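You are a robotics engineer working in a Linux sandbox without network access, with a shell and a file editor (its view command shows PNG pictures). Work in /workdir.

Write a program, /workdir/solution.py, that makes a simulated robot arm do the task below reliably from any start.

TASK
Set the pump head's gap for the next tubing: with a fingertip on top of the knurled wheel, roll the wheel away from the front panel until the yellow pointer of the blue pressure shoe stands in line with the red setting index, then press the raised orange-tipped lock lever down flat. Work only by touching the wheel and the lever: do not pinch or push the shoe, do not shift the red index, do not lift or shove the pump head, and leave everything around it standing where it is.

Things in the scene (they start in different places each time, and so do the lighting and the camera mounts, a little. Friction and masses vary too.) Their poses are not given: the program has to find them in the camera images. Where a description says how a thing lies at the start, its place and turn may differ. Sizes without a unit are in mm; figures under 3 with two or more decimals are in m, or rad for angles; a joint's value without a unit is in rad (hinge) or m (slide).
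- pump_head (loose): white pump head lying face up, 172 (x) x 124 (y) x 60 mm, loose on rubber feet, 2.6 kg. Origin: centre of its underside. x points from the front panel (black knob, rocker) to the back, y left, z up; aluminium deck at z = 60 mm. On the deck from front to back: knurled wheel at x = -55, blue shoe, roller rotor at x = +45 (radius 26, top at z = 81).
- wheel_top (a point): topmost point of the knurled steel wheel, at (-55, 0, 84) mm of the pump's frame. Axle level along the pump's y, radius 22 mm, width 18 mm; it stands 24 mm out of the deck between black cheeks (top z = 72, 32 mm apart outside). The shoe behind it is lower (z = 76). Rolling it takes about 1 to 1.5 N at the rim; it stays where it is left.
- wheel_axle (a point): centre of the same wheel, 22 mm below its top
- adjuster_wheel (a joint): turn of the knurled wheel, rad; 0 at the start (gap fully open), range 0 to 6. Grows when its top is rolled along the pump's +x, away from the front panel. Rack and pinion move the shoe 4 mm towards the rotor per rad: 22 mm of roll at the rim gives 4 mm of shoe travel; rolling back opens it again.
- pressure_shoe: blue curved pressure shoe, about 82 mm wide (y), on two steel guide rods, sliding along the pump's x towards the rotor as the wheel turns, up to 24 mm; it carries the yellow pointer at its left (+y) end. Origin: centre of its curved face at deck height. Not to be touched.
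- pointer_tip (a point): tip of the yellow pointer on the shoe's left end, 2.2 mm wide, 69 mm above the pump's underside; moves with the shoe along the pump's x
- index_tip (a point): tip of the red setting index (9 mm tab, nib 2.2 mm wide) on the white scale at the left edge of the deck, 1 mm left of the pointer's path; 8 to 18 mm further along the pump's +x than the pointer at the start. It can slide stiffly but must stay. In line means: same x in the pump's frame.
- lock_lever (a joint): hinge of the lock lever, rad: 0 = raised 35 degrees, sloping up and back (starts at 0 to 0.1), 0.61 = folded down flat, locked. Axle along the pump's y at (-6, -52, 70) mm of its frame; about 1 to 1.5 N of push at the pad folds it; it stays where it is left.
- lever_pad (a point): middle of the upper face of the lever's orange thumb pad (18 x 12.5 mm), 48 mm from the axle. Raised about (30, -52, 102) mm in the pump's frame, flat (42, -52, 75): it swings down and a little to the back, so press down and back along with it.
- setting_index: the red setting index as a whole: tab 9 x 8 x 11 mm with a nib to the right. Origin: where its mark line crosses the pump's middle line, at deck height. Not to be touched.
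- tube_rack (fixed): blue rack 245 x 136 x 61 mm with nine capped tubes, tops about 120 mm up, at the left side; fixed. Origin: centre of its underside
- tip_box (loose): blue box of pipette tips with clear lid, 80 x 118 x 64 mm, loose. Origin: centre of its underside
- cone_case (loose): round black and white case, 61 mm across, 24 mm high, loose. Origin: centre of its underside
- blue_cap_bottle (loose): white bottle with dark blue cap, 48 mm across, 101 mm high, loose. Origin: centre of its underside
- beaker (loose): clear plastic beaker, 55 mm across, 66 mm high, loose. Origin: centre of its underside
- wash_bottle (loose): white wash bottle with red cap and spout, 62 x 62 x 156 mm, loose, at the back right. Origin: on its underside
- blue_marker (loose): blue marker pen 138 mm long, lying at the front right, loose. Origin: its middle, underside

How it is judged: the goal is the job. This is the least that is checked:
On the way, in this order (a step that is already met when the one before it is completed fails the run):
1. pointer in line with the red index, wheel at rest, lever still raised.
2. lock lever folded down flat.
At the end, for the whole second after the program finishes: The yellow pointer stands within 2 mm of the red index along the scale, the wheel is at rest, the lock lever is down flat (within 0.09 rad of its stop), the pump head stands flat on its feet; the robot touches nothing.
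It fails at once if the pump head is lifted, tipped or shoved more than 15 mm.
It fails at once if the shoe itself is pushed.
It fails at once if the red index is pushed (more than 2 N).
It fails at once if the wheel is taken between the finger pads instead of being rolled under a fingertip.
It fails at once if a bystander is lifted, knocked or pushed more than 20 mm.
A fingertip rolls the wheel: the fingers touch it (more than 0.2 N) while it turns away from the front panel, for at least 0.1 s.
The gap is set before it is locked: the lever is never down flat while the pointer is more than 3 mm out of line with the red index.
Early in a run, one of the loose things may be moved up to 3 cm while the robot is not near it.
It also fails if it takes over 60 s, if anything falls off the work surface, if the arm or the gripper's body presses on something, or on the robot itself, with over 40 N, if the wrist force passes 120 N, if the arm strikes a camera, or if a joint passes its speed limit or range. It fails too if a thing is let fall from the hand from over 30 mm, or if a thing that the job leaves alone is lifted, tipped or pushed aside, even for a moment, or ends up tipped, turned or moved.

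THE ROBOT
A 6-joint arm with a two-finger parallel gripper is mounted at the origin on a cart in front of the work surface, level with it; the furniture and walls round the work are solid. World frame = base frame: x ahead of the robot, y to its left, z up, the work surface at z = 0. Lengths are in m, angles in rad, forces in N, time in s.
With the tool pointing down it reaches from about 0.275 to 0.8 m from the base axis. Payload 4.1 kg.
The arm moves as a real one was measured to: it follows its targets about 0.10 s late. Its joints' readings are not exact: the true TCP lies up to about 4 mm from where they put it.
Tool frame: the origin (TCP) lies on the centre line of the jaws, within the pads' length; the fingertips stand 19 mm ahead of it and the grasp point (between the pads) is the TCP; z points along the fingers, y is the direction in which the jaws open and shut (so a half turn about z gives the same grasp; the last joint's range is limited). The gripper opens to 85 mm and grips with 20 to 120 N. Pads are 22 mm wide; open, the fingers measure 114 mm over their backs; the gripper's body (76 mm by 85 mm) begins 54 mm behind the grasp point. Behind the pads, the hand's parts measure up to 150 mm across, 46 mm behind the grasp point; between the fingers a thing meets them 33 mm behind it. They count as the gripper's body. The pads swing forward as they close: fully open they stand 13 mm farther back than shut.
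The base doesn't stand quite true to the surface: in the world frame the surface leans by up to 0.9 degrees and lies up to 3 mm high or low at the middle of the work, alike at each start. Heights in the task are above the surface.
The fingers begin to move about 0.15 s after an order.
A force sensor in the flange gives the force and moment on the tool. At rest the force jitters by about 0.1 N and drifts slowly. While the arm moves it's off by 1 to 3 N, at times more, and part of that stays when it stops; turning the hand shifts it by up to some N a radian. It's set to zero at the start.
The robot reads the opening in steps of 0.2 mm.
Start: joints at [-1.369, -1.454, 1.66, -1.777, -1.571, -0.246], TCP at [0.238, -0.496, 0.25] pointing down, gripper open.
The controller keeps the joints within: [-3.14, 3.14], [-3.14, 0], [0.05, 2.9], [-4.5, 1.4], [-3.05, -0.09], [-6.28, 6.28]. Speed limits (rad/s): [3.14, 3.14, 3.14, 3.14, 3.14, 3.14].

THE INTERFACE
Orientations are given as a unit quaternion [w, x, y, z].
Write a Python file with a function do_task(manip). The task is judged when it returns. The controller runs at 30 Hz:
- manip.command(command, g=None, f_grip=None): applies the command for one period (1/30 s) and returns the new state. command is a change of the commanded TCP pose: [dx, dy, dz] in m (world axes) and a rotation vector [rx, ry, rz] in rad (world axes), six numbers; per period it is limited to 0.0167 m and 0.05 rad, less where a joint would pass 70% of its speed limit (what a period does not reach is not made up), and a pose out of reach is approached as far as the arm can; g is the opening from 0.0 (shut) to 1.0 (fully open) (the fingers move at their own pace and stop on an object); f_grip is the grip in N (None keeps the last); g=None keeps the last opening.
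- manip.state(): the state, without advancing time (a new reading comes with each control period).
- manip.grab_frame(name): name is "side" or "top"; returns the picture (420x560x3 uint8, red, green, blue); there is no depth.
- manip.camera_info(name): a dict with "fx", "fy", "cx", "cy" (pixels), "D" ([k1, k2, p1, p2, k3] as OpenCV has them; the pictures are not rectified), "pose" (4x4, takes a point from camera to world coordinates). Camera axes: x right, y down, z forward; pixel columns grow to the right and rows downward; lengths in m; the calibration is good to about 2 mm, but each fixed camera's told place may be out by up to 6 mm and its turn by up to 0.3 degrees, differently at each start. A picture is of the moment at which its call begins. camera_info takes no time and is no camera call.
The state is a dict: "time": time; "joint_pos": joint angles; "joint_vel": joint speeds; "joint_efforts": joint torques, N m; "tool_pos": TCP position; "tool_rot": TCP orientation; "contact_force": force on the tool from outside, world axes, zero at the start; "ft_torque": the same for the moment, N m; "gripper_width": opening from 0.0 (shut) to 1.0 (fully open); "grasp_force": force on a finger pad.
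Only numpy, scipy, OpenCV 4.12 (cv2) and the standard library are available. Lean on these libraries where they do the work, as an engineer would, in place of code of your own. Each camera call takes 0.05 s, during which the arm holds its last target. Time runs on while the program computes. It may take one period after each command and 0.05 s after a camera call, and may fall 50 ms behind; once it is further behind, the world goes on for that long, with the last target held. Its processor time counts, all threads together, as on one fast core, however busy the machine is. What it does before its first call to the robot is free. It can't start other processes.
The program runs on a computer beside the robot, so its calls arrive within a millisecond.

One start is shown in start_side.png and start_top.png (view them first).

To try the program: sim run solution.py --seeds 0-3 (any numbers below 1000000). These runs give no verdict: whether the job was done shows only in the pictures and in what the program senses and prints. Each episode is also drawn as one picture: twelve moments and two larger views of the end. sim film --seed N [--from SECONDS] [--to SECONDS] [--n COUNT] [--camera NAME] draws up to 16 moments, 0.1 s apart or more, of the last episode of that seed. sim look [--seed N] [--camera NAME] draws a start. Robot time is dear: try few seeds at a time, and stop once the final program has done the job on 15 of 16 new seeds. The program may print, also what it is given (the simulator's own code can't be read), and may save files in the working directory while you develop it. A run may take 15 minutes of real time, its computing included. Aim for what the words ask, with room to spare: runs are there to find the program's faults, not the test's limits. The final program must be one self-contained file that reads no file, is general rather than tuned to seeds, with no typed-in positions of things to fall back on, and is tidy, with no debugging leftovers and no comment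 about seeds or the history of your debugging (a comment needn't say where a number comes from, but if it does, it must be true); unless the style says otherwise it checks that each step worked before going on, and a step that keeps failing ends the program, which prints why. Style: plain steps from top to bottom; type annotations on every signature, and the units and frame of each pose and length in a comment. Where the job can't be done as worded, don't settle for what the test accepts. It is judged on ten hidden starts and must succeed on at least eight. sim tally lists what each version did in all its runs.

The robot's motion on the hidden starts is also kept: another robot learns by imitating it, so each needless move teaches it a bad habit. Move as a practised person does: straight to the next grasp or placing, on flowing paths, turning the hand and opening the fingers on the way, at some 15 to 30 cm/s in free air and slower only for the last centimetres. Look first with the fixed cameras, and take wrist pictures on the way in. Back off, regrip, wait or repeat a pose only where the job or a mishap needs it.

View /workdir/start_side.png

View /workdir/start_top.png

```bash
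cd /workdir; ls -la; sim --help; sim run --help; sim look --help; sim film --help; python3 -c "import cv2,sys;print(cv2.__version__,sys.version)"; nproc
```

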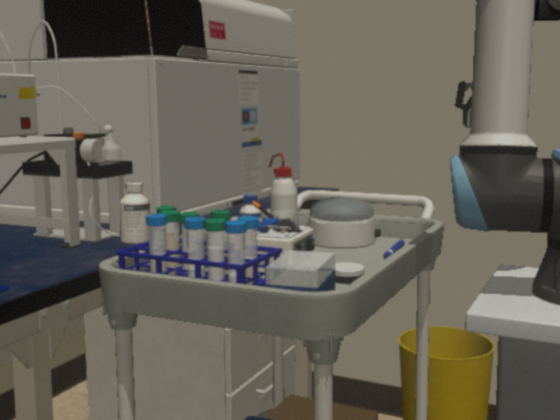

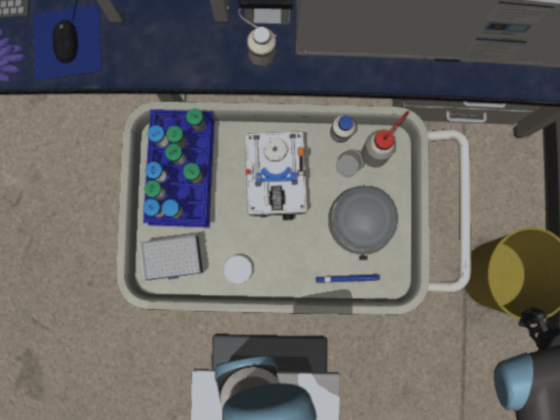

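```text
total 592
drwxr-xr-x  3 agent agent   4096 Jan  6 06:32 .
drwxr-xr-x 23 root  root    4096 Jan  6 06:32 ..
drwxr-xr-x  2 agent agent   4096 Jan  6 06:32 pics
-rw-r--r--  1 agent agent 291639 Jan  1  1970 start_side.png
-rw-r--r--  1 agent agent 296487 Jan  1  1970 start_top.png
usage: sim [-h] {run,look,film,tally} ...

positional arguments:
  {run,look,film,tally}

options:
  -h, --help            show this help message and exit
usage: sim run [-h] [--seeds SEEDS] [--film] program

positional arguments:
  program

options:
  -h, --help     show this help message and exit
  --seeds SEEDS
  --film
usage: sim look [-h] [--seed SEED] [--camera CAMERA]

options:
  -h, --help       show this help message and exit
  --seed SEED
  --camera CAMERA
usage: sim film [-h] [--seed SEED] [--from START] [--to STOP] [--n N]
                [--camera CAMERA]

options:
  -h, --help       show this help message and exit
  --seed SEED
  --from START
  --to STOP
  --n N
  --camera CAMERA
4.12.0 3.13.15 (main, Aug  5 2026, 12:25:43) [GCC 15.3.0]
4
```

```bash
cd /workdir; mkdir -p d; cat > probe.py <<'E'
import numpy as np, cv2, pickle, time, os
def do_task(manip):
    s=manip.state(); print(s)
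    out={}
    for n in ("top","side"):
        out[n]=manip.camera_info(n); print(n,out[n])
        out[n+"_im"]=[manip.grab_frame(n) for _ in range(4)]
    k=len(os.listdir("/workdir/d"))
    pickle.dump(out,open(f"/workdir/d/p{k}_{os.getpid()}.pkl","wb"))
E
sim run probe.py --seeds 0-3; ls d pics; sim look --seed 5 --camera top
```

```text
seed 0: ran (1.7 s)
  peaks (forces smoothed over 0.04 s; joint_speed as a share of its limit): {'wrist_N': 0.02, 'joint_speed': 0.0}
  printed:
    {'time': 0.0, 'joint_pos': array([-1.369128, -1.453512,  1.660044, -1.777296, -1.5708  , -0.246168]), 'joint_vel': array([ 1.76777966e-03, -9.52849293e-04, -4.28839194e-03, -1.28762780e-03,
           -3.61364787e-03, -4.65672547e-05]), 'joint_efforts': array([ 2.28184904e-01, -2.79345891e+01, -2.26527889e+01, -2.52077038e+00,
            1.02013393e-02,  3.17165794e-03]), 'tool_pos': array([ 0.23812415, -0.4957422 ,  0.25029085]), 'tool_rot': array([-1.04112372e-05,  8.46468028e-01, -5.32439553e-01, -1.24993867e-05]), 'contact_force': array([0., 0., 0.]), 'ft_torque': array([-4.50735426e-05, -6.34199144e-04,  3.83633658e-04]), 'grasp_force': 0.0, 'gripper_width': 1.0004215456674472}
    top {'fx': 658.9626052229335, 'fy': 658.9626052229335, 'cx': 282.71067711327555, 'cy': 205.19056508132883, 'D': array([-0.2355649,  0.       ,  0.       ,  0.       ,  0.       ]), 'pose': array([[ 0.00267022, -0.99339194,  0.11474027,  0.37588064],
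           [-0.99999133, -0.00301934, -0.00286903,  0.00245436],
           [ 0.00319651, -0.11473161, -0.99339138,  1.39601851],
           [ 0.        ,  0.        ,  0.        ,  1.        ]])}
    side {'fx': 686.0588721696687, 'fy': 686.0588721696687, 'cx': 288.14831889579017, 'cy': 206.11270299166637, 'D': array([0.06616142, 0.        , 0.        , 0.        , 0.        ]), 'pose': array([[-0.90386869, -0.05987463,  0.42359937, -0.05844297],
           [-0.42774558,  0.1436658 , -0.89240902,  1.16421872],
           [-0.00742409, -0.98781333, -0.15546613,  0.29524004],
           [ 0.        ,  0.        ,  0.        ,  1.        ]])}
seed 1: ran (1.7 s)
  peaks (forces smoothed over 0.04 s; joint_speed as a share of its limit): {'wrist_N': 0.02, 'joint_speed': 0.0}
  printed:
    {'time': 0.0, 'joint_pos': array([-1.369092, -1.453488,  1.660008, -1.77732 , -1.570788, -0.246084]), 'joint_vel': array([-0.00081224,  0.00086589, -0.00373812,  0.00010987,  0.00356575,
            0.00320883]), 'joint_efforts': array([ 2.29878968e-01, -2.79448331e+01, -2.26489224e+01, -2.51961024e+00,
            1.88339125e-02,  7.32165145e-03]), 'tool_pos': array([ 0.23814905, -0.49575286,  0.25029786]), 'tool_rot': array([-1.55075163e-06,  8.46455249e-01, -5.32459868e-01,  4.27810199e-06]), 'contact_force': array([0., 0., 0.]), 'ft_torque': array([0.00735073, 0.0049002 , 0.00276984]), 'grasp_force': 0.0, 'gripper_width': 1.0004215456674472}
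    top {'fx': 658.9626052229335, 'fy': 658.9626052229335, 'cx': 282.71067711327555, 'cy': 205.19056508132883, 'D': array([-0.2355649,  0.       ,  0.       ,  0.       ,  0.       ]), 'pose': array([[-0.01918574, -0.99573406,  0.09025296,  0.3756208 ],
           [-0.99979698,  0.01855111, -0.00786539, -0.00824202],
           [ 0.00615755, -0.09038554, -0.99588781,  1.39155054],
           [ 0.        ,  0.        ,  0.        ,  1.        ]])}
    side {'fx': 686.0588721696687, 'fy': 686.0588721696687, 'cx': 288.14831889579017, 'cy': 206.11270299166637, 'D': array([0.06616142, 0.        , 0.        , 0.        , 0.        ]), 'pose': array([[-9.11466625e-01, -7.31972071e-02,  4.04809535e-01,
            -4.06742686e-02],
           [-4.11374027e-01,  1.62264159e-01, -8.96906769e-01,
             1.16924023e+00],
           [-3.50082122e-05, -9.84028715e-01, -1.78009795e-01,
             3.18293675e-01],
           [ 0.00000000e+00,  0.00000000e+00,  0.00000000e+00,
             1.00000000e+00]])}
seed 2: ran (1.7 s)
  peaks (forces smoothed over 0.04 s; joint_speed as a share of its limit): {'wrist_N': 0.02, 'joint_speed': 0.0}
  printed:
    {'time': 0.0, 'joint_pos': array([-1.369056, -1.453488,  1.66002 , -1.777296, -1.570824, -0.24606 ]), 'joint_vel': array([-0.0012775 , -0.00146352,  0.00182041,  0.00161128,  0.00175795,
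           -0.00278994]), 'joint_efforts': array([ 2.28212968e-01, -2.79517192e+01, -2.26530942e+01, -2.52092612e+00,
            1.09101894e-02, -5.58041443e-03]), 'tool_pos': array([ 0.23815589, -0.4957362 ,  0.25028965]), 'tool_rot': array([-2.11493115e-06,  8.46458444e-01, -5.32454789e-01, -2.11715388e-05]), 'contact_force': array([0., 0., 0.]), 'ft_torque': array([-0.00011284,  0.0010679 ,  0.0008053 ]), 'grasp_force': 0.0, 'gripper_width': 1.0004215456674472}
    top {'fx': 658.9626052229335, 'fy': 658.9626052229335, 'cx': 282.71067711327555, 'cy': 205.19056508132883, 'D': array([-0.2355649,  0.       ,  0.       ,  0.       ,  0.       ]), 'pose': array([[-0.02931235, -0.99336675,  0.11119029,  0.36212587],
           [-0.99955868,  0.02966654,  0.00153198, -0.01572918],
           [-0.00482045, -0.11109632, -0.99379795,  1.42053891],
           [ 0.        ,  0.        ,  0.        ,  1.        ]])}
    side {'fx': 686.0588721696687, 'fy': 686.0588721696687, 'cx': 288.14831889579017, 'cy': 206.11270299166637, 'D': array([0.06616142, 0.        , 0.        , 0.        , 0.        ]), 'pose': array([[-0.9012547 , -0.05504529,  0.42977899, -0.03563493],
           [-0.43292428,  0.15512758, -0.88798198,  1.16418121],
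           [-0.01779135, -0.9863597 , -0.16363991,  0.31334651],
           [ 0.        ,  0.        ,  0.        ,  1.        ]])}
seed 3: ran (1.7 s)
  peaks (forces smoothed over 0.04 s; joint_speed as a share of its limit): {'wrist_N': 0.02, 'joint_speed': 0.0}
  printed:
    {'time': 0.0, 'joint_pos': array([-1.36908 , -1.453488,  1.659996, -1.777296, -1.570752, -0.246096]), 'joint_vel': array([-0.00189193,  0.00207232, -0.00014384,  0.00235396, -0.00123978,
           -0.00191378]), 'joint_efforts': array([ 2.21674570e-01, -2.79632886e+01, -2.26548541e+01, -2.51216180e+00,
            1.45965962e-02, -1.07344216e-03]), 'tool_pos': array([ 0.23816355, -0.49574612,  0.25030126]), 'tool_rot': array([-1.83288649e-05,  8.46461638e-01, -5.32449711e-01,  1.31378375e-05]), 'contact_force': array([0., 0., 0.]), 'ft_torque': array([-0.00578682,  0.00090638,  0.00441144]), 'grasp_force': 0.0, 'gripper_width': 1.0004215456674472}
    top {'fx': 658.9626052229335, 'fy': 658.9626052229335, 'cx': 282.71067711327555, 'cy': 205.19056508132883, 'D': array([-0.2355649,  0.       ,  0.       ,  0.       ,  0.       ]), 'pose': array([[-1.24802755e-02, -9.95134044e-01,  9.77367721e-02,
             3.77334719e-01],
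           [-9.99918835e-01,  1.26709715e-02,  1.33064090e-03,
            -1.61619531e-02],
           [-2.56258591e-03, -9.77122325e-02, -9.95211411e-01,
             1.41533364e+00],
           [ 0.00000000e+00,  0.00000000e+00,  0.00000000e+00,
             1.00000000e+00]])}
    side {'fx': 686.0588721696687, 'fy': 686.0588721696687, 'cx': 288.14831889579017, 'cy': 206.11270299166637, 'D': array([0.06616142, 0.        , 0.        , 0.        , 0.        ]), 'pose': array([[-0.89304497, -0.10826283,  0.43674917, -0.05870818],
           [-0.44849184,  0.13562179, -0.88343749,  1.16172033],
           [ 0.03641074, -0.98482785, -0.16967136,  0.31023205],
           [ 0.        ,  0.        ,  0.        ,  1.        ]])}
4 run
d:
p0_873.pkl
p1_874.pkl
p2_871.pkl
p3_872.pkl

pics:
picture: /workdir/pics/look_1.png
```

```bash
cd /workdir; cat > v.py <<'E'
import pickle,glob,cv2,numpy as np
T=[];S=[];F=[]
for f in sorted(glob.glob('d/p*.pkl')):
    o=pickle.load(open(f,'rb'))
    ims=np.array(o['top_im']).astype(float); print(f,ims.std(0).mean(), o['top']['pose'][:3,3])
    im=ims.mean(0).astype(np.uint8)
    F.append(im)
    T.append(cv2.resize(im[110:250,210:350],None,fx=5,fy=5,interpolation=cv2.INTER_CUBIC))
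    im=np.array(o['side_im']).mean(0).astype(np.uint8)
    S.append(cv2.resize(im[170:290,190:370],None,fx=4,fy=4,interpolation=cv2.INTER_CUBIC))
for n,X in (('t',T),('s',S),('f',F)):
    cv2.imwrite(f'pics/{n}.png',np.vstack([np.hstack(X[:2]),np.hstack(X[2:4])])[...,::-1])
E
python3 v.py
```

View /workdir/pics/t.png

View /workdir/pics/s.png

View /workdir/pics/f.png

```text
d/p0_873.pkl 0.7134653064491542 [ 0.3756208  -0.00824202  1.39155054]
d/p1_874.pkl 0.7069137848381286 [ 0.37733472 -0.01616195  1.41533364]
d/p2_871.pkl 0.6873049809350975 [0.37588064 0.00245436 1.39601851]
d/p3_872.pkl 0.696929908565714 [ 0.36212587 -0.01572918  1.42053891]
```

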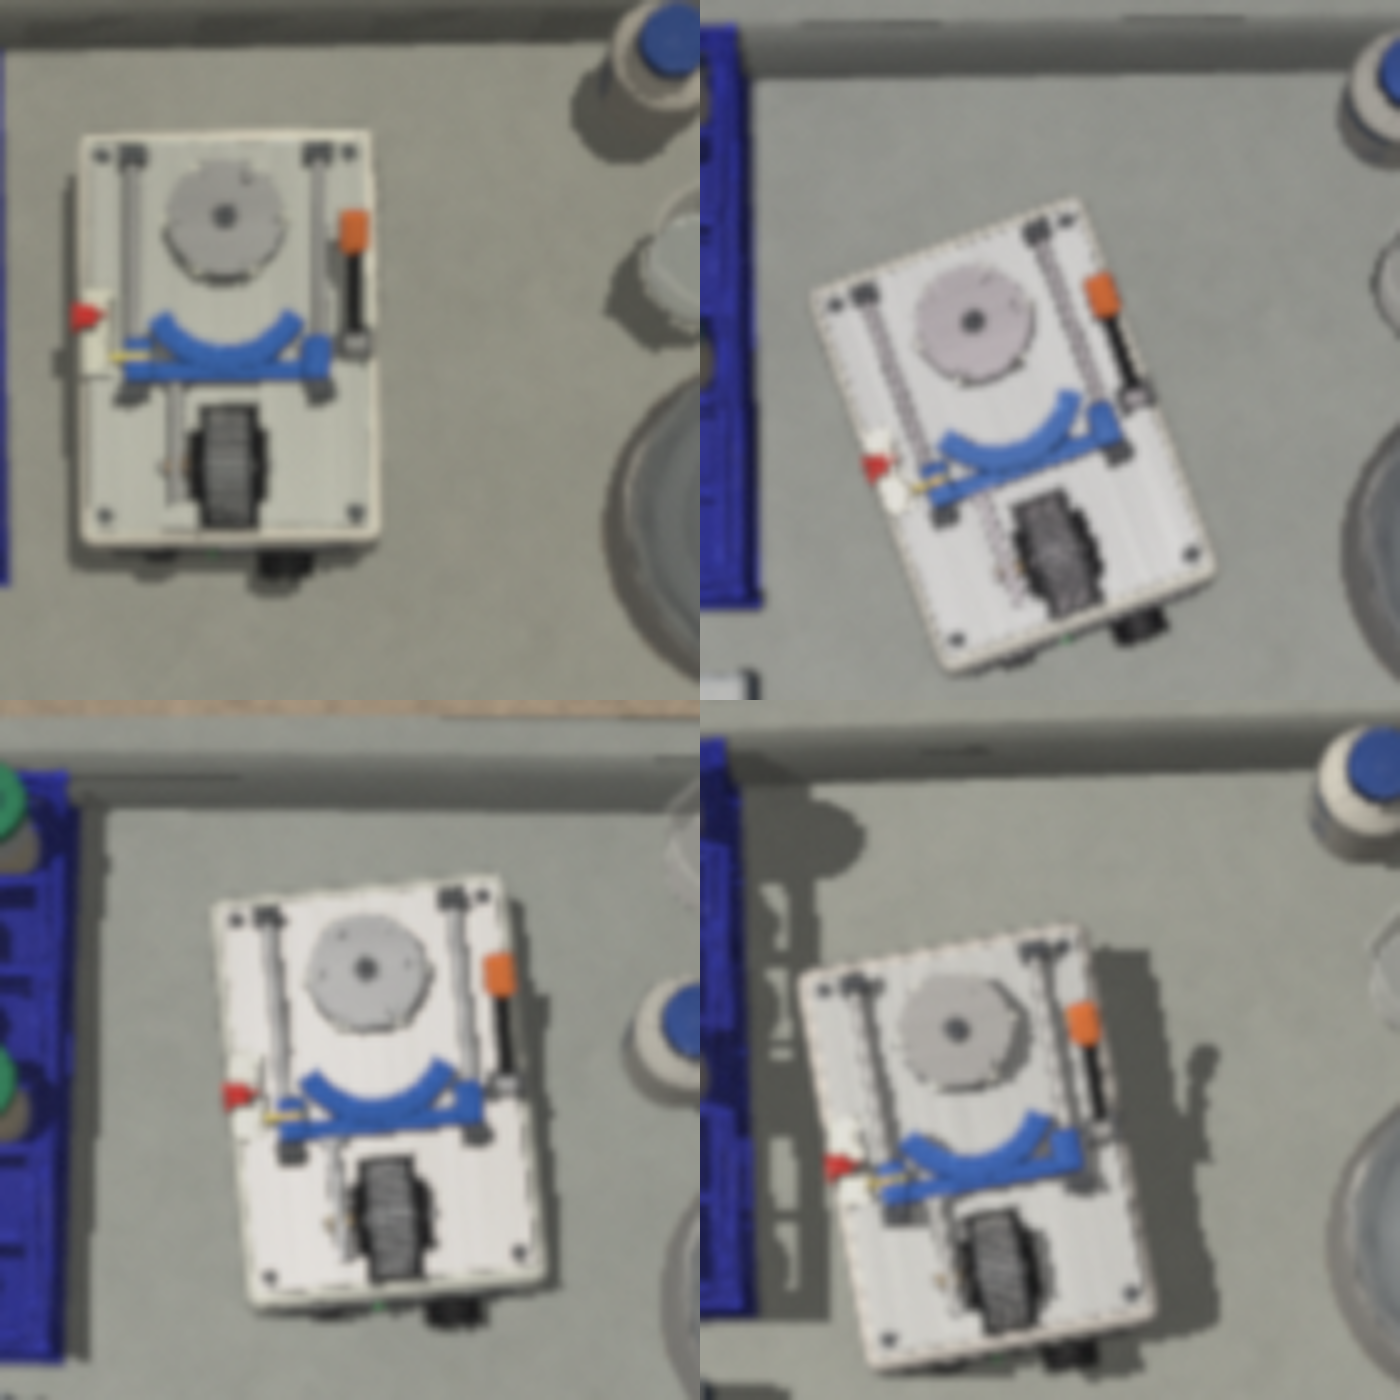

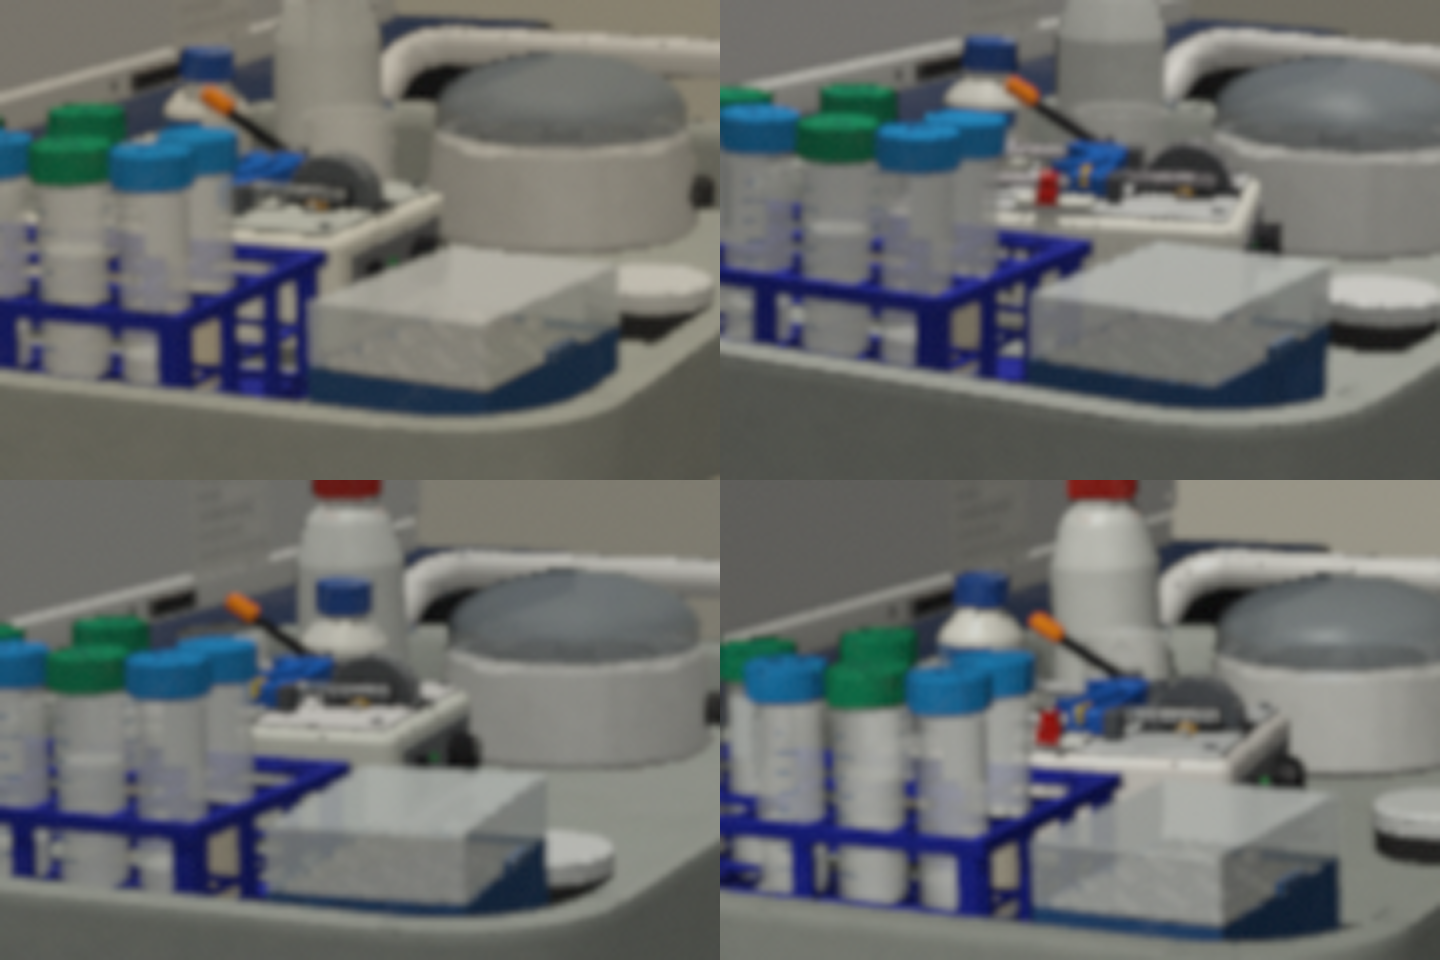

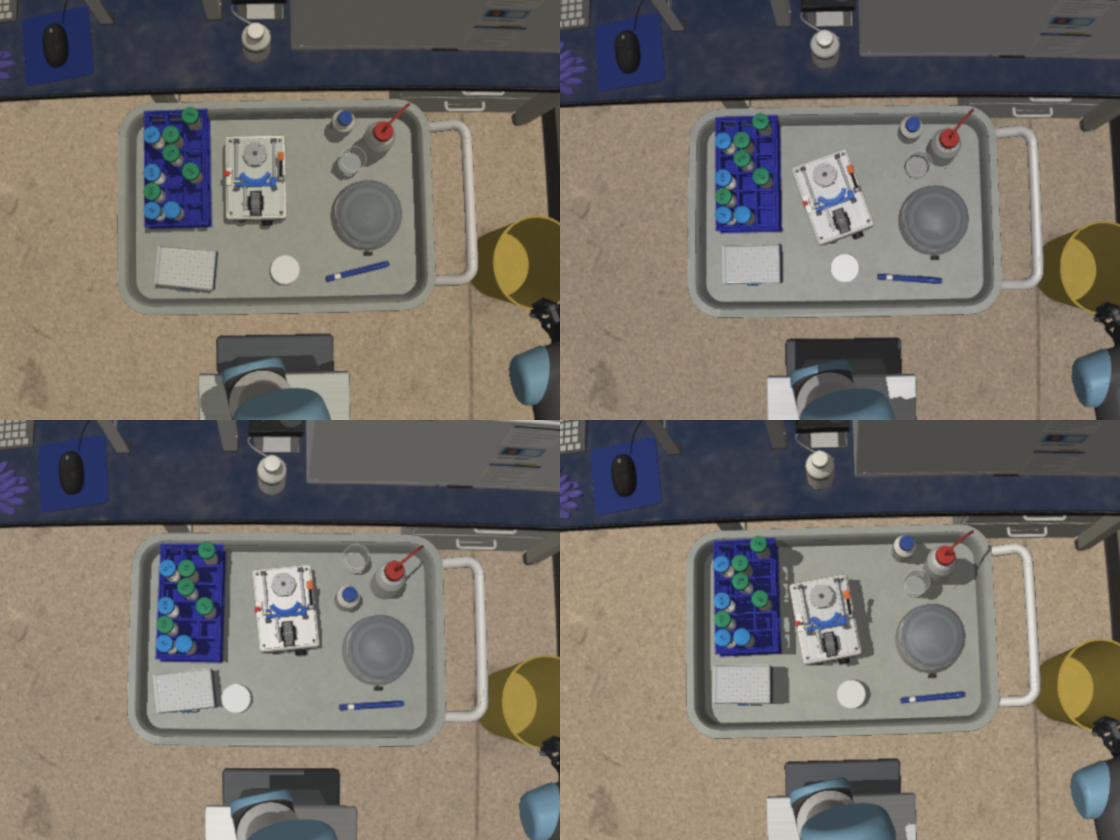

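```bash
cd /workdir; cat > lib.py <<'E'
import numpy as np, cv2
def project(cam,P):
    T=cam['pose']; c=(P-T[:3,3])@T[:3,:3]; n=c[...,:2]/c[...,2:]
    r2=(n*n).sum(-1,keepdims=True); n=n*(1+cam['D'][0]*r2)
    return n*[cam['fx'],cam['fy']]+[cam['cx'],cam['cy']]
def back(cam,uv,z):
    K=np.array([[cam['fx'],0,cam['cx']],[0,cam['fy'],cam['cy']],[0,0,1]])
    n=cv2.undistortPoints(np.array(uv,float).reshape(1,1,2),K,cam['D']).ravel()
    T=cam['pose']; d=T[:3,:3]@[n[0],n[1],1]; return T[:3,3]+d*(z-T[2,3])/d[2]
def rect(cam,im,pose,z,res=0.00025,X=(-.1,.1),Y=(-.075,.075)):
    xs=np.arange(X[1],X[0]-1e-9,-res); ys=np.arange(Y[1],Y[0]-1e-9,-res)
    x,y=np.meshgrid(xs,ys,indexing='ij'); c,s=np.cos(pose[2]),np.sin(pose[2])
    P=np.stack([pose[0]+c*x-s*y,pose[1]+s*x+c*y,np.full_like(x,z)],-1)
    m=project(cam,P).astype(np.float32)
    return cv2.remap(im,m,None,cv2.INTER_CUBIC)
E
cat > v2.py <<'E'
import pickle,glob,cv2,numpy as np
from lib import *
pts=[[(101,156),(349,152),(105,516),(356,514),(224,215)],[(835-700,304),(1067-700,220),(956-700,639),(1191-700,553),(973-700,321)],[(236,920-700),(482,896-700),(270,1277-700),(519,1252-700),(366,968-700)],[(824-700,991-700),(1062-700,947-700),(888-700,1339-700),(1132-700,1294-700),(957-700,1029-700)]]
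R=[]
for f,p in zip(sorted(glob.glob('d/p*.pkl')),pts):
    o=pickle.load(open(f,'rb')); cam=o['top']; im=o['top_im'][0]
    uv=(np.array(p)+.5)/5-.5+[210,110]
    W=np.array([back(cam,u,z)[:2] for u,z in zip(uv,[.061]*4+[.081])])
    c=W[:4].mean(0); d=W[0]+W[1]-W[2]-W[3]; a=np.arctan2(d[1],d[0])
    Rm=np.array([[np.cos(a),-np.sin(a)],[np.sin(a),np.cos(a)]])
    print(c,np.degrees(a),np.round((W-c)@Rm*1000,1).tolist())
    R.append(rect(cam,im,(*c,a),.07))
    for nm,q in dict(blue=(-.024,0),red=None).items(): pass
M=np.mean(R,0).astype(np.uint8)
for k in range(0,801,40): cv2.line(M,(0,k),(8,k),(255,0,0)); cv2.putText(M,str(100-k//4),(10,k+4),0,.35,(255,255,0))
for k in range(20,601,40): cv2.line(M,(k,0),(k,8),(255,0,0)); cv2.putText(M,str(75-k//4),(k-8,20),0,.35,(255,255,0))
cv2.imwrite('pics/t.png',np.vstack([np.hstack([M,R[0],R[1]])])[...,::-1])
o=pickle.load(open('d/p2_871.pkl','rb'))
cv2.imwrite('pics/s.png',cv2.resize(o['top_im'][0][175:205,250:295],None,fx=24,fy=24,interpolation=0)[...,::-1])
E
python3 v2.py
```

View /workdir/pics/t.png

View /workdir/pics/s.png

```text
[0.55643398 0.03633207] 0.0317010809240513 [[74.5, 50.9], [74.1, -50.9], [-73.7, 50.9], [-74.8, -50.9], [45.4, 0.0]]
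[0.53139304 0.00755483] 19.3952304008299 [[74.1, 51.4], [74.1, -51.4], [-74.1, 51.5], [-74.1, -51.5], [44.6, 0.3]]
[ 0.56843173 -0.00586939] 5.758280446195617 [[74.0, 51.0], [74.2, -51.0], [-74.3, 50.9], [-74.0, -50.9], [45.2, 0.0]]
[0.53054814 0.02305681] 9.331521873430352 [[74.7, 50.7], [73.8, -50.7], [-73.8, 51.3], [-74.7, -51.3], [44.8, -1.2]]
```

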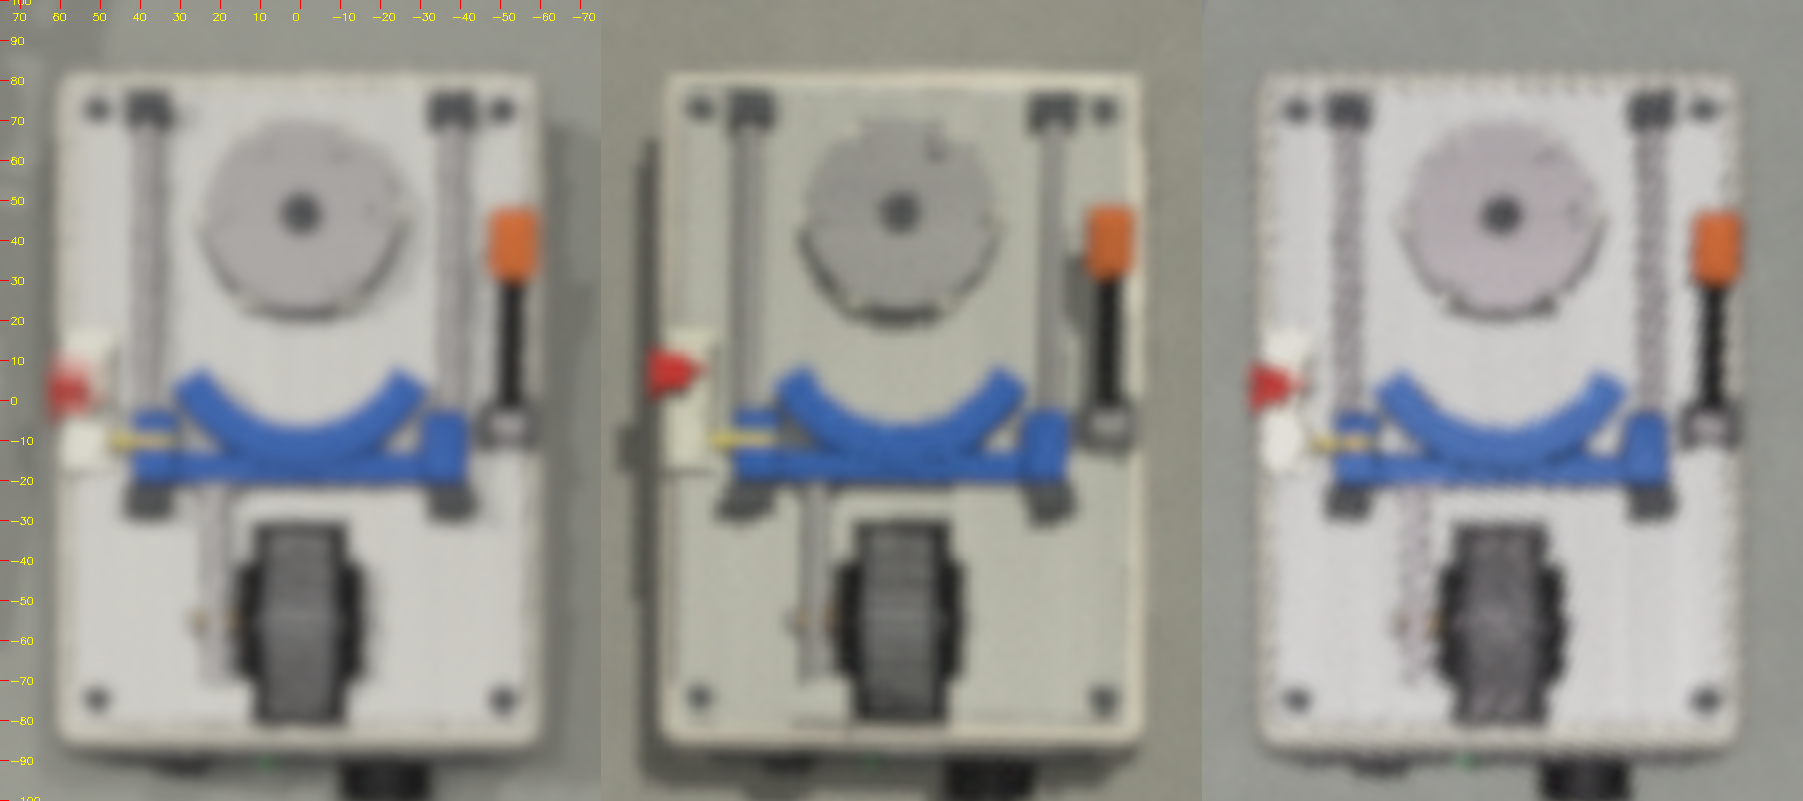

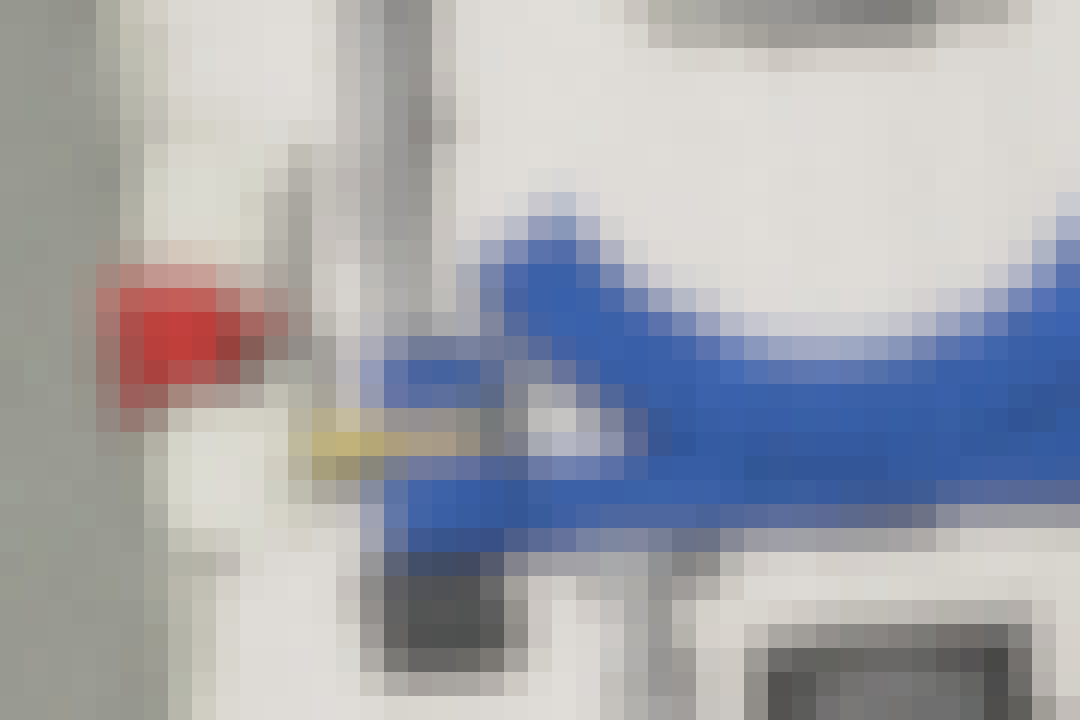

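```bash
cd /workdir; cat >> lib.py <<'E'
from scipy.spatial.transform import Rotation as Rot, Slerp
def rot2(a): return np.array([[np.cos(a),-np.sin(a)],[np.sin(a),np.cos(a)]])
def blobs(mask):
    n,l,st,c=cv2.connectedComponentsWithStats(mask.astype(np.uint8)); return [(st[i,4],c[i]) for i in range(1,n)]
MARKS=np.array([[74,51,61],[74,-51,61],[-74,51,61],[-74,-51,61],[45,0,82]])/1000
def find(cam,im):
    f=im.astype(np.float32)+1; r,g,b=f[...,0],f[...,1],f[...,2]
    O=[back(cam,c,.1)[:2] for a,c in blobs((r>1.35*g)&(g>1.4*b)&(r>110)) if 15<a<120]
    B=[back(cam,c,.072)[:2] for a,c in blobs((b>1.9*r)&(b>1.35*g)&(g>1.3*r)&(b>90)) if 150<a<500]
    o,s=min(((o,s) for o in O for s in B),key=lambda p:abs(np.linalg.norm(p[0]-p[1])-.069))
    a=np.arctan2(*(o-s)[::-1])-np.arctan2(-52,45); c=s-rot2(a)@[-.011,0]
    gr=np.log(f.mean(2)); dog=cv2.GaussianBlur(gr,(0,0),2.)-cv2.GaussianBlur(gr,(0,0),.8)
    for it in range(2):
        W=[]
        for m in MARKS:
            uv=project(cam,np.r_[c+rot2(a)@m[:2],m[2]])
            p=cv2.getRectSubPix(dog,(9,9),tuple(uv)); p=cv2.resize(p,None,fx=9,fy=9,interpolation=cv2.INTER_LANCZOS4)[18:-18,18:-18]
            j,i=np.unravel_index(p.argmax(),p.shape); W.append(back(cam,uv+(np.array([i,j])-22)/9,m[2])[:2])
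        W=np.array(W); A=MARKS[:,:2]-MARKS[:,:2].mean(0); Bq=W-W.mean(0)
        a=np.arctan2((A[:,0]*Bq[:,1]-A[:,1]*Bq[:,0]).sum(),(A*Bq).sum()); c=W.mean(0)-rot2(a)@MARKS[:,:2].mean(0)
    return np.r_[c,a],np.round(((W-c)@rot2(a)-MARKS[:,:2])*1000,1)
E
python3 - <<'E'
import pickle,glob
from lib import *
for f in sorted(glob.glob('d/p*.pkl')):
    o=pickle.load(open(f,'rb')); p,r=find(o['top'],o['top_im'][0]); print(p,np.degrees(p[2]),r.tolist())
E
cat lib.py > e1.py; cat >> e1.py <<'E'
import pickle
def do_task(m):
    cams={n:m.camera_info(n) for n in('top','side')}
    log=[];pics=[]
    s=m.state(); P=s['tool_pos'].copy(); Rr=Rot.from_quat(s['tool_rot'],scalar_first=True)
    def snap(tag): pics.append((tag,m.state(),m.grab_frame('top'),m.grab_frame('side')))
    snap('start')
    pose,_=find(cams['top'],pics[0][2]); Rp=Rot.from_euler('z',pose[2])
    def step(p,R):
        nonlocal P,Rr
        s=m.command(np.r_[p-P,(R*Rr.inv()).as_rotvec()],g=0.); P=p.copy();Rr=R; log.append((P.copy(),s)); return s
    def ori(roll,pitch): return Rp*Rot.from_euler('xy',[roll,-pitch],degrees=True)*Rot.from_euler('x',np.pi)
    def tcp(q,R): return np.r_[pose[:2],0]+Rp.apply(q)-R.apply([0,0,.019])
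    def go(p,R,T,wait=8):
        p0=P.copy(); sl=Slerp([0,1],Rot.concatenate([Rr,R])); n=int(T*30)
        for i in range(1,n+1):
            u=i/n;u=u*u*(3-2*u); step(p0+(p-p0)*u,sl(u))
        for i in range(wait): step(P,Rr)
    R=ori(0,0); go(tcp([-.055,0,.2],R),R,2.5,0)
    for ro,pi in((0,0),(12,0),(20,0),(0,20),(0,35),(15,15)):
        R=ori(ro,pi); go(tcp([-.06,0,.105],R),R,1.2); snap(f'{ro},{pi}')
    R=ori(0,0); go(tcp([-.055,0,.095],R),R,1.)
    f0=m.state()['contact_force']; k0=len(log)
    for i in range(150):
        s=step(P-[0,0,.00015],R)
        if s['contact_force'][2]-f0[2]>7: break
    for i in range(15): step(P,R)
    snap('touch')
    for i in range(20): step(P+Rp.apply([.0004,0,0]),R)
    for i in range(10): step(P,R)
    snap('rolled')
    go(P+[0,0,.02],R,.6)
    for p,s in log[k0::2]: print(np.round(Rp.inv().apply(p-np.r_[pose[:2],0])*1000,2),np.round(Rp.inv().apply(s['tool_pos']-np.r_[pose[:2],0])*1000,2),np.round(s['contact_force']-f0,2),np.round(s['ft_torque'],3),round(s['gripper_width'],3),round(s['grasp_force'],1))
    pickle.dump((cams,pose,pics,log),open('/workdir/d/e1.pkl','wb'))
E
sim run e1.py --seeds 1
```

```text
[ 0.55658819  0.03636356 -0.00207452] -0.11886140156732947 [[0.2, 0.1], [0.0, 0.1], [0.2, -0.3], [-0.2, 0.1], [-0.2, -0.1]]
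[0.53107324 0.00751564 0.34167852] 19.576737101003264 [[0.3, 0.3], [0.3, -0.1], [0.1, 0.2], [-0.4, -0.3], [-0.2, -0.0]]
[ 0.56838191 -0.00587332  0.1007294 ] 5.771369455580758 [[-0.0, 0.2], [0.3, -0.3], [-0.2, -0.1], [-0.0, 0.3], [-0.1, -0.1]]
[0.53004005 0.02383875 0.16901296] 9.683729308764754 [[1.5, -1.5], [-1.8, 5.2], [0.8, -0.5], [-0.2, -0.5], [-0.3, -2.8]]
seed 1: ran (18.82 s, 0.09 s of it while the program computed)
  peaks (forces smoothed over 0.04 s; joint_speed as a share of its limit): {'wrist_N': 10.6, 'joint_speed': 0.28}
  printed:
    [-55.    -0.   113.85] [-5.50e+01  2.00e-02  1.14e+02] [-0.25 -0.09  0.37] [ 0.015 -0.022  0.051] 0.0 0.0
    [-55.    -0.   113.55] [-5.4990e+01  1.0000e-02  1.1391e+02] [ 0.27 -0.24  0.47] [ 0.014 -0.016  0.046] 0.0 0.0
    [-55.    -0.   113.25] [-5.5010e+01  1.0000e-02  1.1364e+02] [-0.04 -0.12  0.35] [ 0.021 -0.021  0.056] 0.0 0.0
    [-55.    -0.   112.95] [-5.4980e+01  1.0000e-02  1.1338e+02] [-0.14 -0.14  0.46] [ 0.023 -0.018  0.058] 0.0 0.0
    [-55.    -0.   112.65] [-5.5010e+01  1.0000e-02  1.1303e+02] [ 0.2  -0.24  0.42] [ 0.017 -0.007  0.05 ] 0.0 0.0
    [-55.    -0.   112.35] [-5.4990e+01 -2.0000e-02  1.1277e+02] [ 0.02 -0.47 -0.05] [ 0.024 -0.011  0.055] 0.0 0.0
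    [-55.    -0.   112.05] [-5.5030e+01  2.0000e-02  1.1241e+02] [ 0.03 -0.11 -0.21] [ 0.022 -0.017  0.062] 0.0 0.0
    [-55.    -0.   111.75] [-55.02  -0.   112.14] [ 0.4   0.12 -0.13] [ 0.015 -0.013  0.062] 0.0 0.0
    [-55.    -0.   111.45] [-5.5010e+01  2.0000e-02  1.1186e+02] [ 0.56 -0.15 -0.28] [ 0.025 -0.02   0.061] 0.0 0.0
    [-55.    -0.   111.15] [-55.01   0.   111.57] [ 0.17  0.33 -0.22] [ 0.014 -0.001  0.071] 0.0 0.0
    [-55.    -0.   110.85] [-5.5010e+01 -1.0000e-02  1.1126e+02] [-0.17  0.17 -0.46] [ 0.03  -0.007  0.058] 0.0 0.0
    [-55.    -0.   110.55] [-54.99   0.   110.97] [ 0.23  0.36 -0.31] [ 0.02  -0.015  0.064] 0.0 0.0
    [-55.    -0.   110.25] [-5.4990e+01  1.0000e-02  1.1067e+02] [-0.2   0.39  0.03] [ 0.011 -0.011  0.066] 0.0 0.0
    [-55.    -0.   109.95] [-54.99  -0.   110.37] [0.4  0.04 0.34] [ 0.027 -0.011  0.066] 0.0 0.0
    [-55.    -0.   109.65] [-5.4990e+01 -2.0000e-02  1.1006e+02] [0.34 0.19 0.19] [ 0.023 -0.019  0.064] 0.0 0.0
    [-55.    -0.   109.35] [-55.01   0.   109.76] [0.18 0.12 0.01] [ 0.025 -0.01   0.059] 0.0 0.0
    [-55.    -0.   109.05] [-5.5000e+01  1.0000e-02  1.0945e+02] [-0.16  0.11 -0.08] [ 0.03  -0.016  0.058] 0.0 0.0
    [-55.    -0.   108.75] [-5.5000e+01 -1.0000e-02  1.0917e+02] [-0.06  0.16 -0.4 ] [ 0.03  -0.011  0.052] 0.0 0.0
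    [-55.    -0.   108.45] [-5.4990e+01 -2.0000e-02  1.0885e+02] [-0.33  0.48 -0.5 ] [ 0.02  -0.015  0.058] 0.0 0.0
    [-55.    -0.   108.15] [-5.5020e+01  3.0000e-02  1.0854e+02] [-0.44  0.08 -0.13] [ 0.02  -0.008  0.063] 0.0 0.0
    [-55.    -0.   107.85] [-5.5000e+01  1.0000e-02  1.0827e+02] [ 0.27 -0.07 -0.24] [ 0.017 -0.01   0.065] 0.0 0.0
    [-55.    -0.   107.55] [-5.5000e+01  1.0000e-02  1.0797e+02] [0.47 0.28 0.05] [ 0.022 -0.015  0.065] 0.0 0.1
    [-55.    -0.   107.25] [-5.493e+01 -1.000e-02  1.078e+02] [-0.82  0.48  4.21] [0.072 0.263 0.059] -0.0 2.1
    [-55.    -0.   106.95] [-5.4820e+01 -1.0000e-02  1.0765e+02] [-0.97  0.67  6.81] [0.128 0.267 0.057] -0.0 3.4
    [-55.   -0.  106.8] [-5.4660e+01 -4.0000e-02  1.0755e+02] [-1.19  1.06  9.24] [0.179 0.275 0.063] -0.0 4.7
    [-55.   -0.  106.8] [-5.4570e+01 -4.0000e-02  1.0752e+02] [-1.33  1.04 10.22] [0.202 0.275 0.069] -0.0 5.1
    [-55.   -0.  106.8] [-5.4540e+01 -1.0000e-02  1.0749e+02] [-1.29  0.9  10.42] [0.195 0.257 0.059] -0.0 5.1
    [-55.   -0.  106.8] [-5.4530e+01 -5.0000e-02  1.0752e+02] [-1.19  0.58 10.28] [0.194 0.264 0.057] -0.0 5.1
    [-55.   -0.  106.8] [-5.4500e+01 -4.0000e-02  1.0753e+02] [-1.44  0.97 10.22] [0.195 0.266 0.061] -0.0 5.1
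    [-55.   -0.  106.8] [-5.4530e+01 -5.0000e-02  1.0752e+02] [-1.45  1.01 10.54] [0.193 0.265 0.065] -0.0 5.1
    [-55.   -0.  106.8] [-5.4550e+01 -4.0000e-02  1.0754e+02] [-1.58  0.94 10.07] [0.202 0.263 0.064] -0.0 5.1
    [-55.   -0.  106.8] [-5.4520e+01 -3.0000e-02  1.0753e+02] [-1.29  0.72 10.39] [0.192 0.256 0.056] -0.0 5.1
    [-54.2  -0.  106.8] [-5.4430e+01 -4.0000e-02  1.0753e+02] [-1.56  1.   10.06] [0.187 0.294 0.063] -0.0 5.1
    [-53.4  -0.  106.8] [-5.3930e+01 -3.0000e-02  1.0751e+02] [-1.69  0.51  9.89] [0.183 0.295 0.053] -0.0 5.1
    [-52.6  -0.  106.8] [-5.3180e+01 -3.0000e-02  1.0753e+02] [-1.83  0.7   9.78] [0.186 0.299 0.054] -0.0 5.1
    [-51.8  -0.  106.8] [-5.2410e+01 -3.0000e-02  1.0751e+02] [-1.58  1.17  9.73] [0.199 0.315 0.056] -0.0 5.1
    [-51.   -0.  106.8] [-5.1580e+01 -3.0000e-02  1.0756e+02] [-1.54  0.82  9.59] [0.192 0.33  0.054] -0.0 5.2
    [-50.2  -0.  106.8] [-5.0830e+01 -3.0000e-02  1.0747e+02] [-2.    0.35  9.96] [0.182 0.324 0.056] -0.0 5.2
    [-49.4  -0.  106.8] [-5.0020e+01 -4.0000e-02  1.0752e+02] [-2.    0.91 10.23] [0.188 0.333 0.057] -0.0 5.2
    [-48.6  -0.  106.8] [-4.9200e+01 -3.0000e-02  1.0754e+02] [-1.85  0.17 10.15] [0.178 0.339 0.052] -0.0 5.2
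    [-47.8  -0.  106.8] [-4.8400e+01 -2.0000e-02  1.0753e+02] [-2.24  0.37 10.05] [0.183 0.355 0.048] -0.0 5.2
    [-47.   -0.  106.8] [-4.7600e+01 -6.0000e-02  1.0753e+02] [-2.14  0.31 10.12] [0.194 0.355 0.048] -0.0 5.2
    [-47.   -0.  106.8] [-4.6910e+01 -4.0000e-02  1.0753e+02] [-2.02  0.52 10.3 ] [0.191 0.324 0.049] -0.0 5.2
    [-47.   -0.  106.8] [-4.6620e+01 -5.0000e-02  1.0754e+02] [-1.82  0.7  10.45] [0.183 0.342 0.053] -0.0 5.3
    [-47.   -0.  106.8] [-4.6520e+01 -4.0000e-02  1.0755e+02] [-1.55  0.62 10.49] [0.186 0.342 0.051] -0.0 5.2
    [-47.   -0.  106.8] [-4.6520e+01 -4.0000e-02  1.0754e+02] [-1.48  0.32 10.28] [0.184 0.341 0.052] -0.0 5.2
    [-47.   -0.  106.8] [-4.6520e+01 -5.0000e-02  1.0754e+02] [-1.59  0.56 10.45] [0.18  0.343 0.047] -0.0 5.2
    [-47.    -0.   107.49] [-4.6520e+01 -5.0000e-02  1.0761e+02] [-1.04  0.47  8.96] [0.176 0.205 0.049] -0.0 4.7
    [-47.    -0.   109.32] [-46.69  -0.   107.88] [ 0.15 -0.04  0.84] [ 0.053 -0.236  0.054] -0.0 0.5
    [-47.    -0.   111.99] [-4.7020e+01  2.0000e-02  1.0897e+02] [-0.33 -0.4  -0.64] [0.022 0.008 0.054] 0.0 0.0
    [-47.    -0.   115.14] [-4.7060e+01  2.0000e-02  1.1116e+02] [ 0.03  0.19 -1.39] [ 0.023 -0.004  0.06 ] 0.0 0.0
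    [-47.    -0.   118.46] [-4.7040e+01 -1.0000e-02  1.1413e+02] [ 0.58 -0.22 -0.93] [0.021 0.    0.052] 0.0 0.0
    [-47.    -0.   121.61] [-4.7020e+01  1.0000e-02  1.1734e+02] [-0.17 -0.75  0.29] [ 0.023 -0.009  0.057] 0.0 0.0
    [-47.    -0.   124.28] [-47.    -0.   120.52] [ 0.63 -0.32 -0.15] [ 0.018 -0.003  0.054] 0.0 0.0
    [-47.    -0.   126.11] [-4.6950e+01  1.0000e-02  1.2333e+02] [ 0.01  0.35 -0.58] [ 0.016 -0.005  0.054] 0.0 0.0
    [-47.   -0.  126.8] [-4.694e+01 -3.000e-02  1.254e+02] [ 0.15  0.32 -0.06] [ 0.03  -0.02   0.062] 0.0 0.0
    [-47.   -0.  126.8] [-4.6920e+01  1.0000e-02  1.2649e+02] [ 0.22  0.26 -0.24] [ 0.021 -0.013  0.065] 0.0 0.0
    [-47.   -0.  126.8] [-46.98  -0.   126.75] [-0.22  0.43 -0.54] [ 0.021 -0.016  0.064] 0.0 0.0
    [-47.   -0.  126.8] [-4.6980e+01  1.0000e-02  1.2681e+02] [ 0.43 -0.03 -0.84] [ 0.025 -0.006  0.065] 0.0 0.0
    [-47.   -0.  126.8] [-4.7000e+01  2.0000e-02  1.2681e+02] [ 0.09  0.29 -0.43] [ 0.022 -0.004  0.067] 0.0 0.0
seed 1 drawn, picture: /workdir/pics/film_5_1.png
1 run
```

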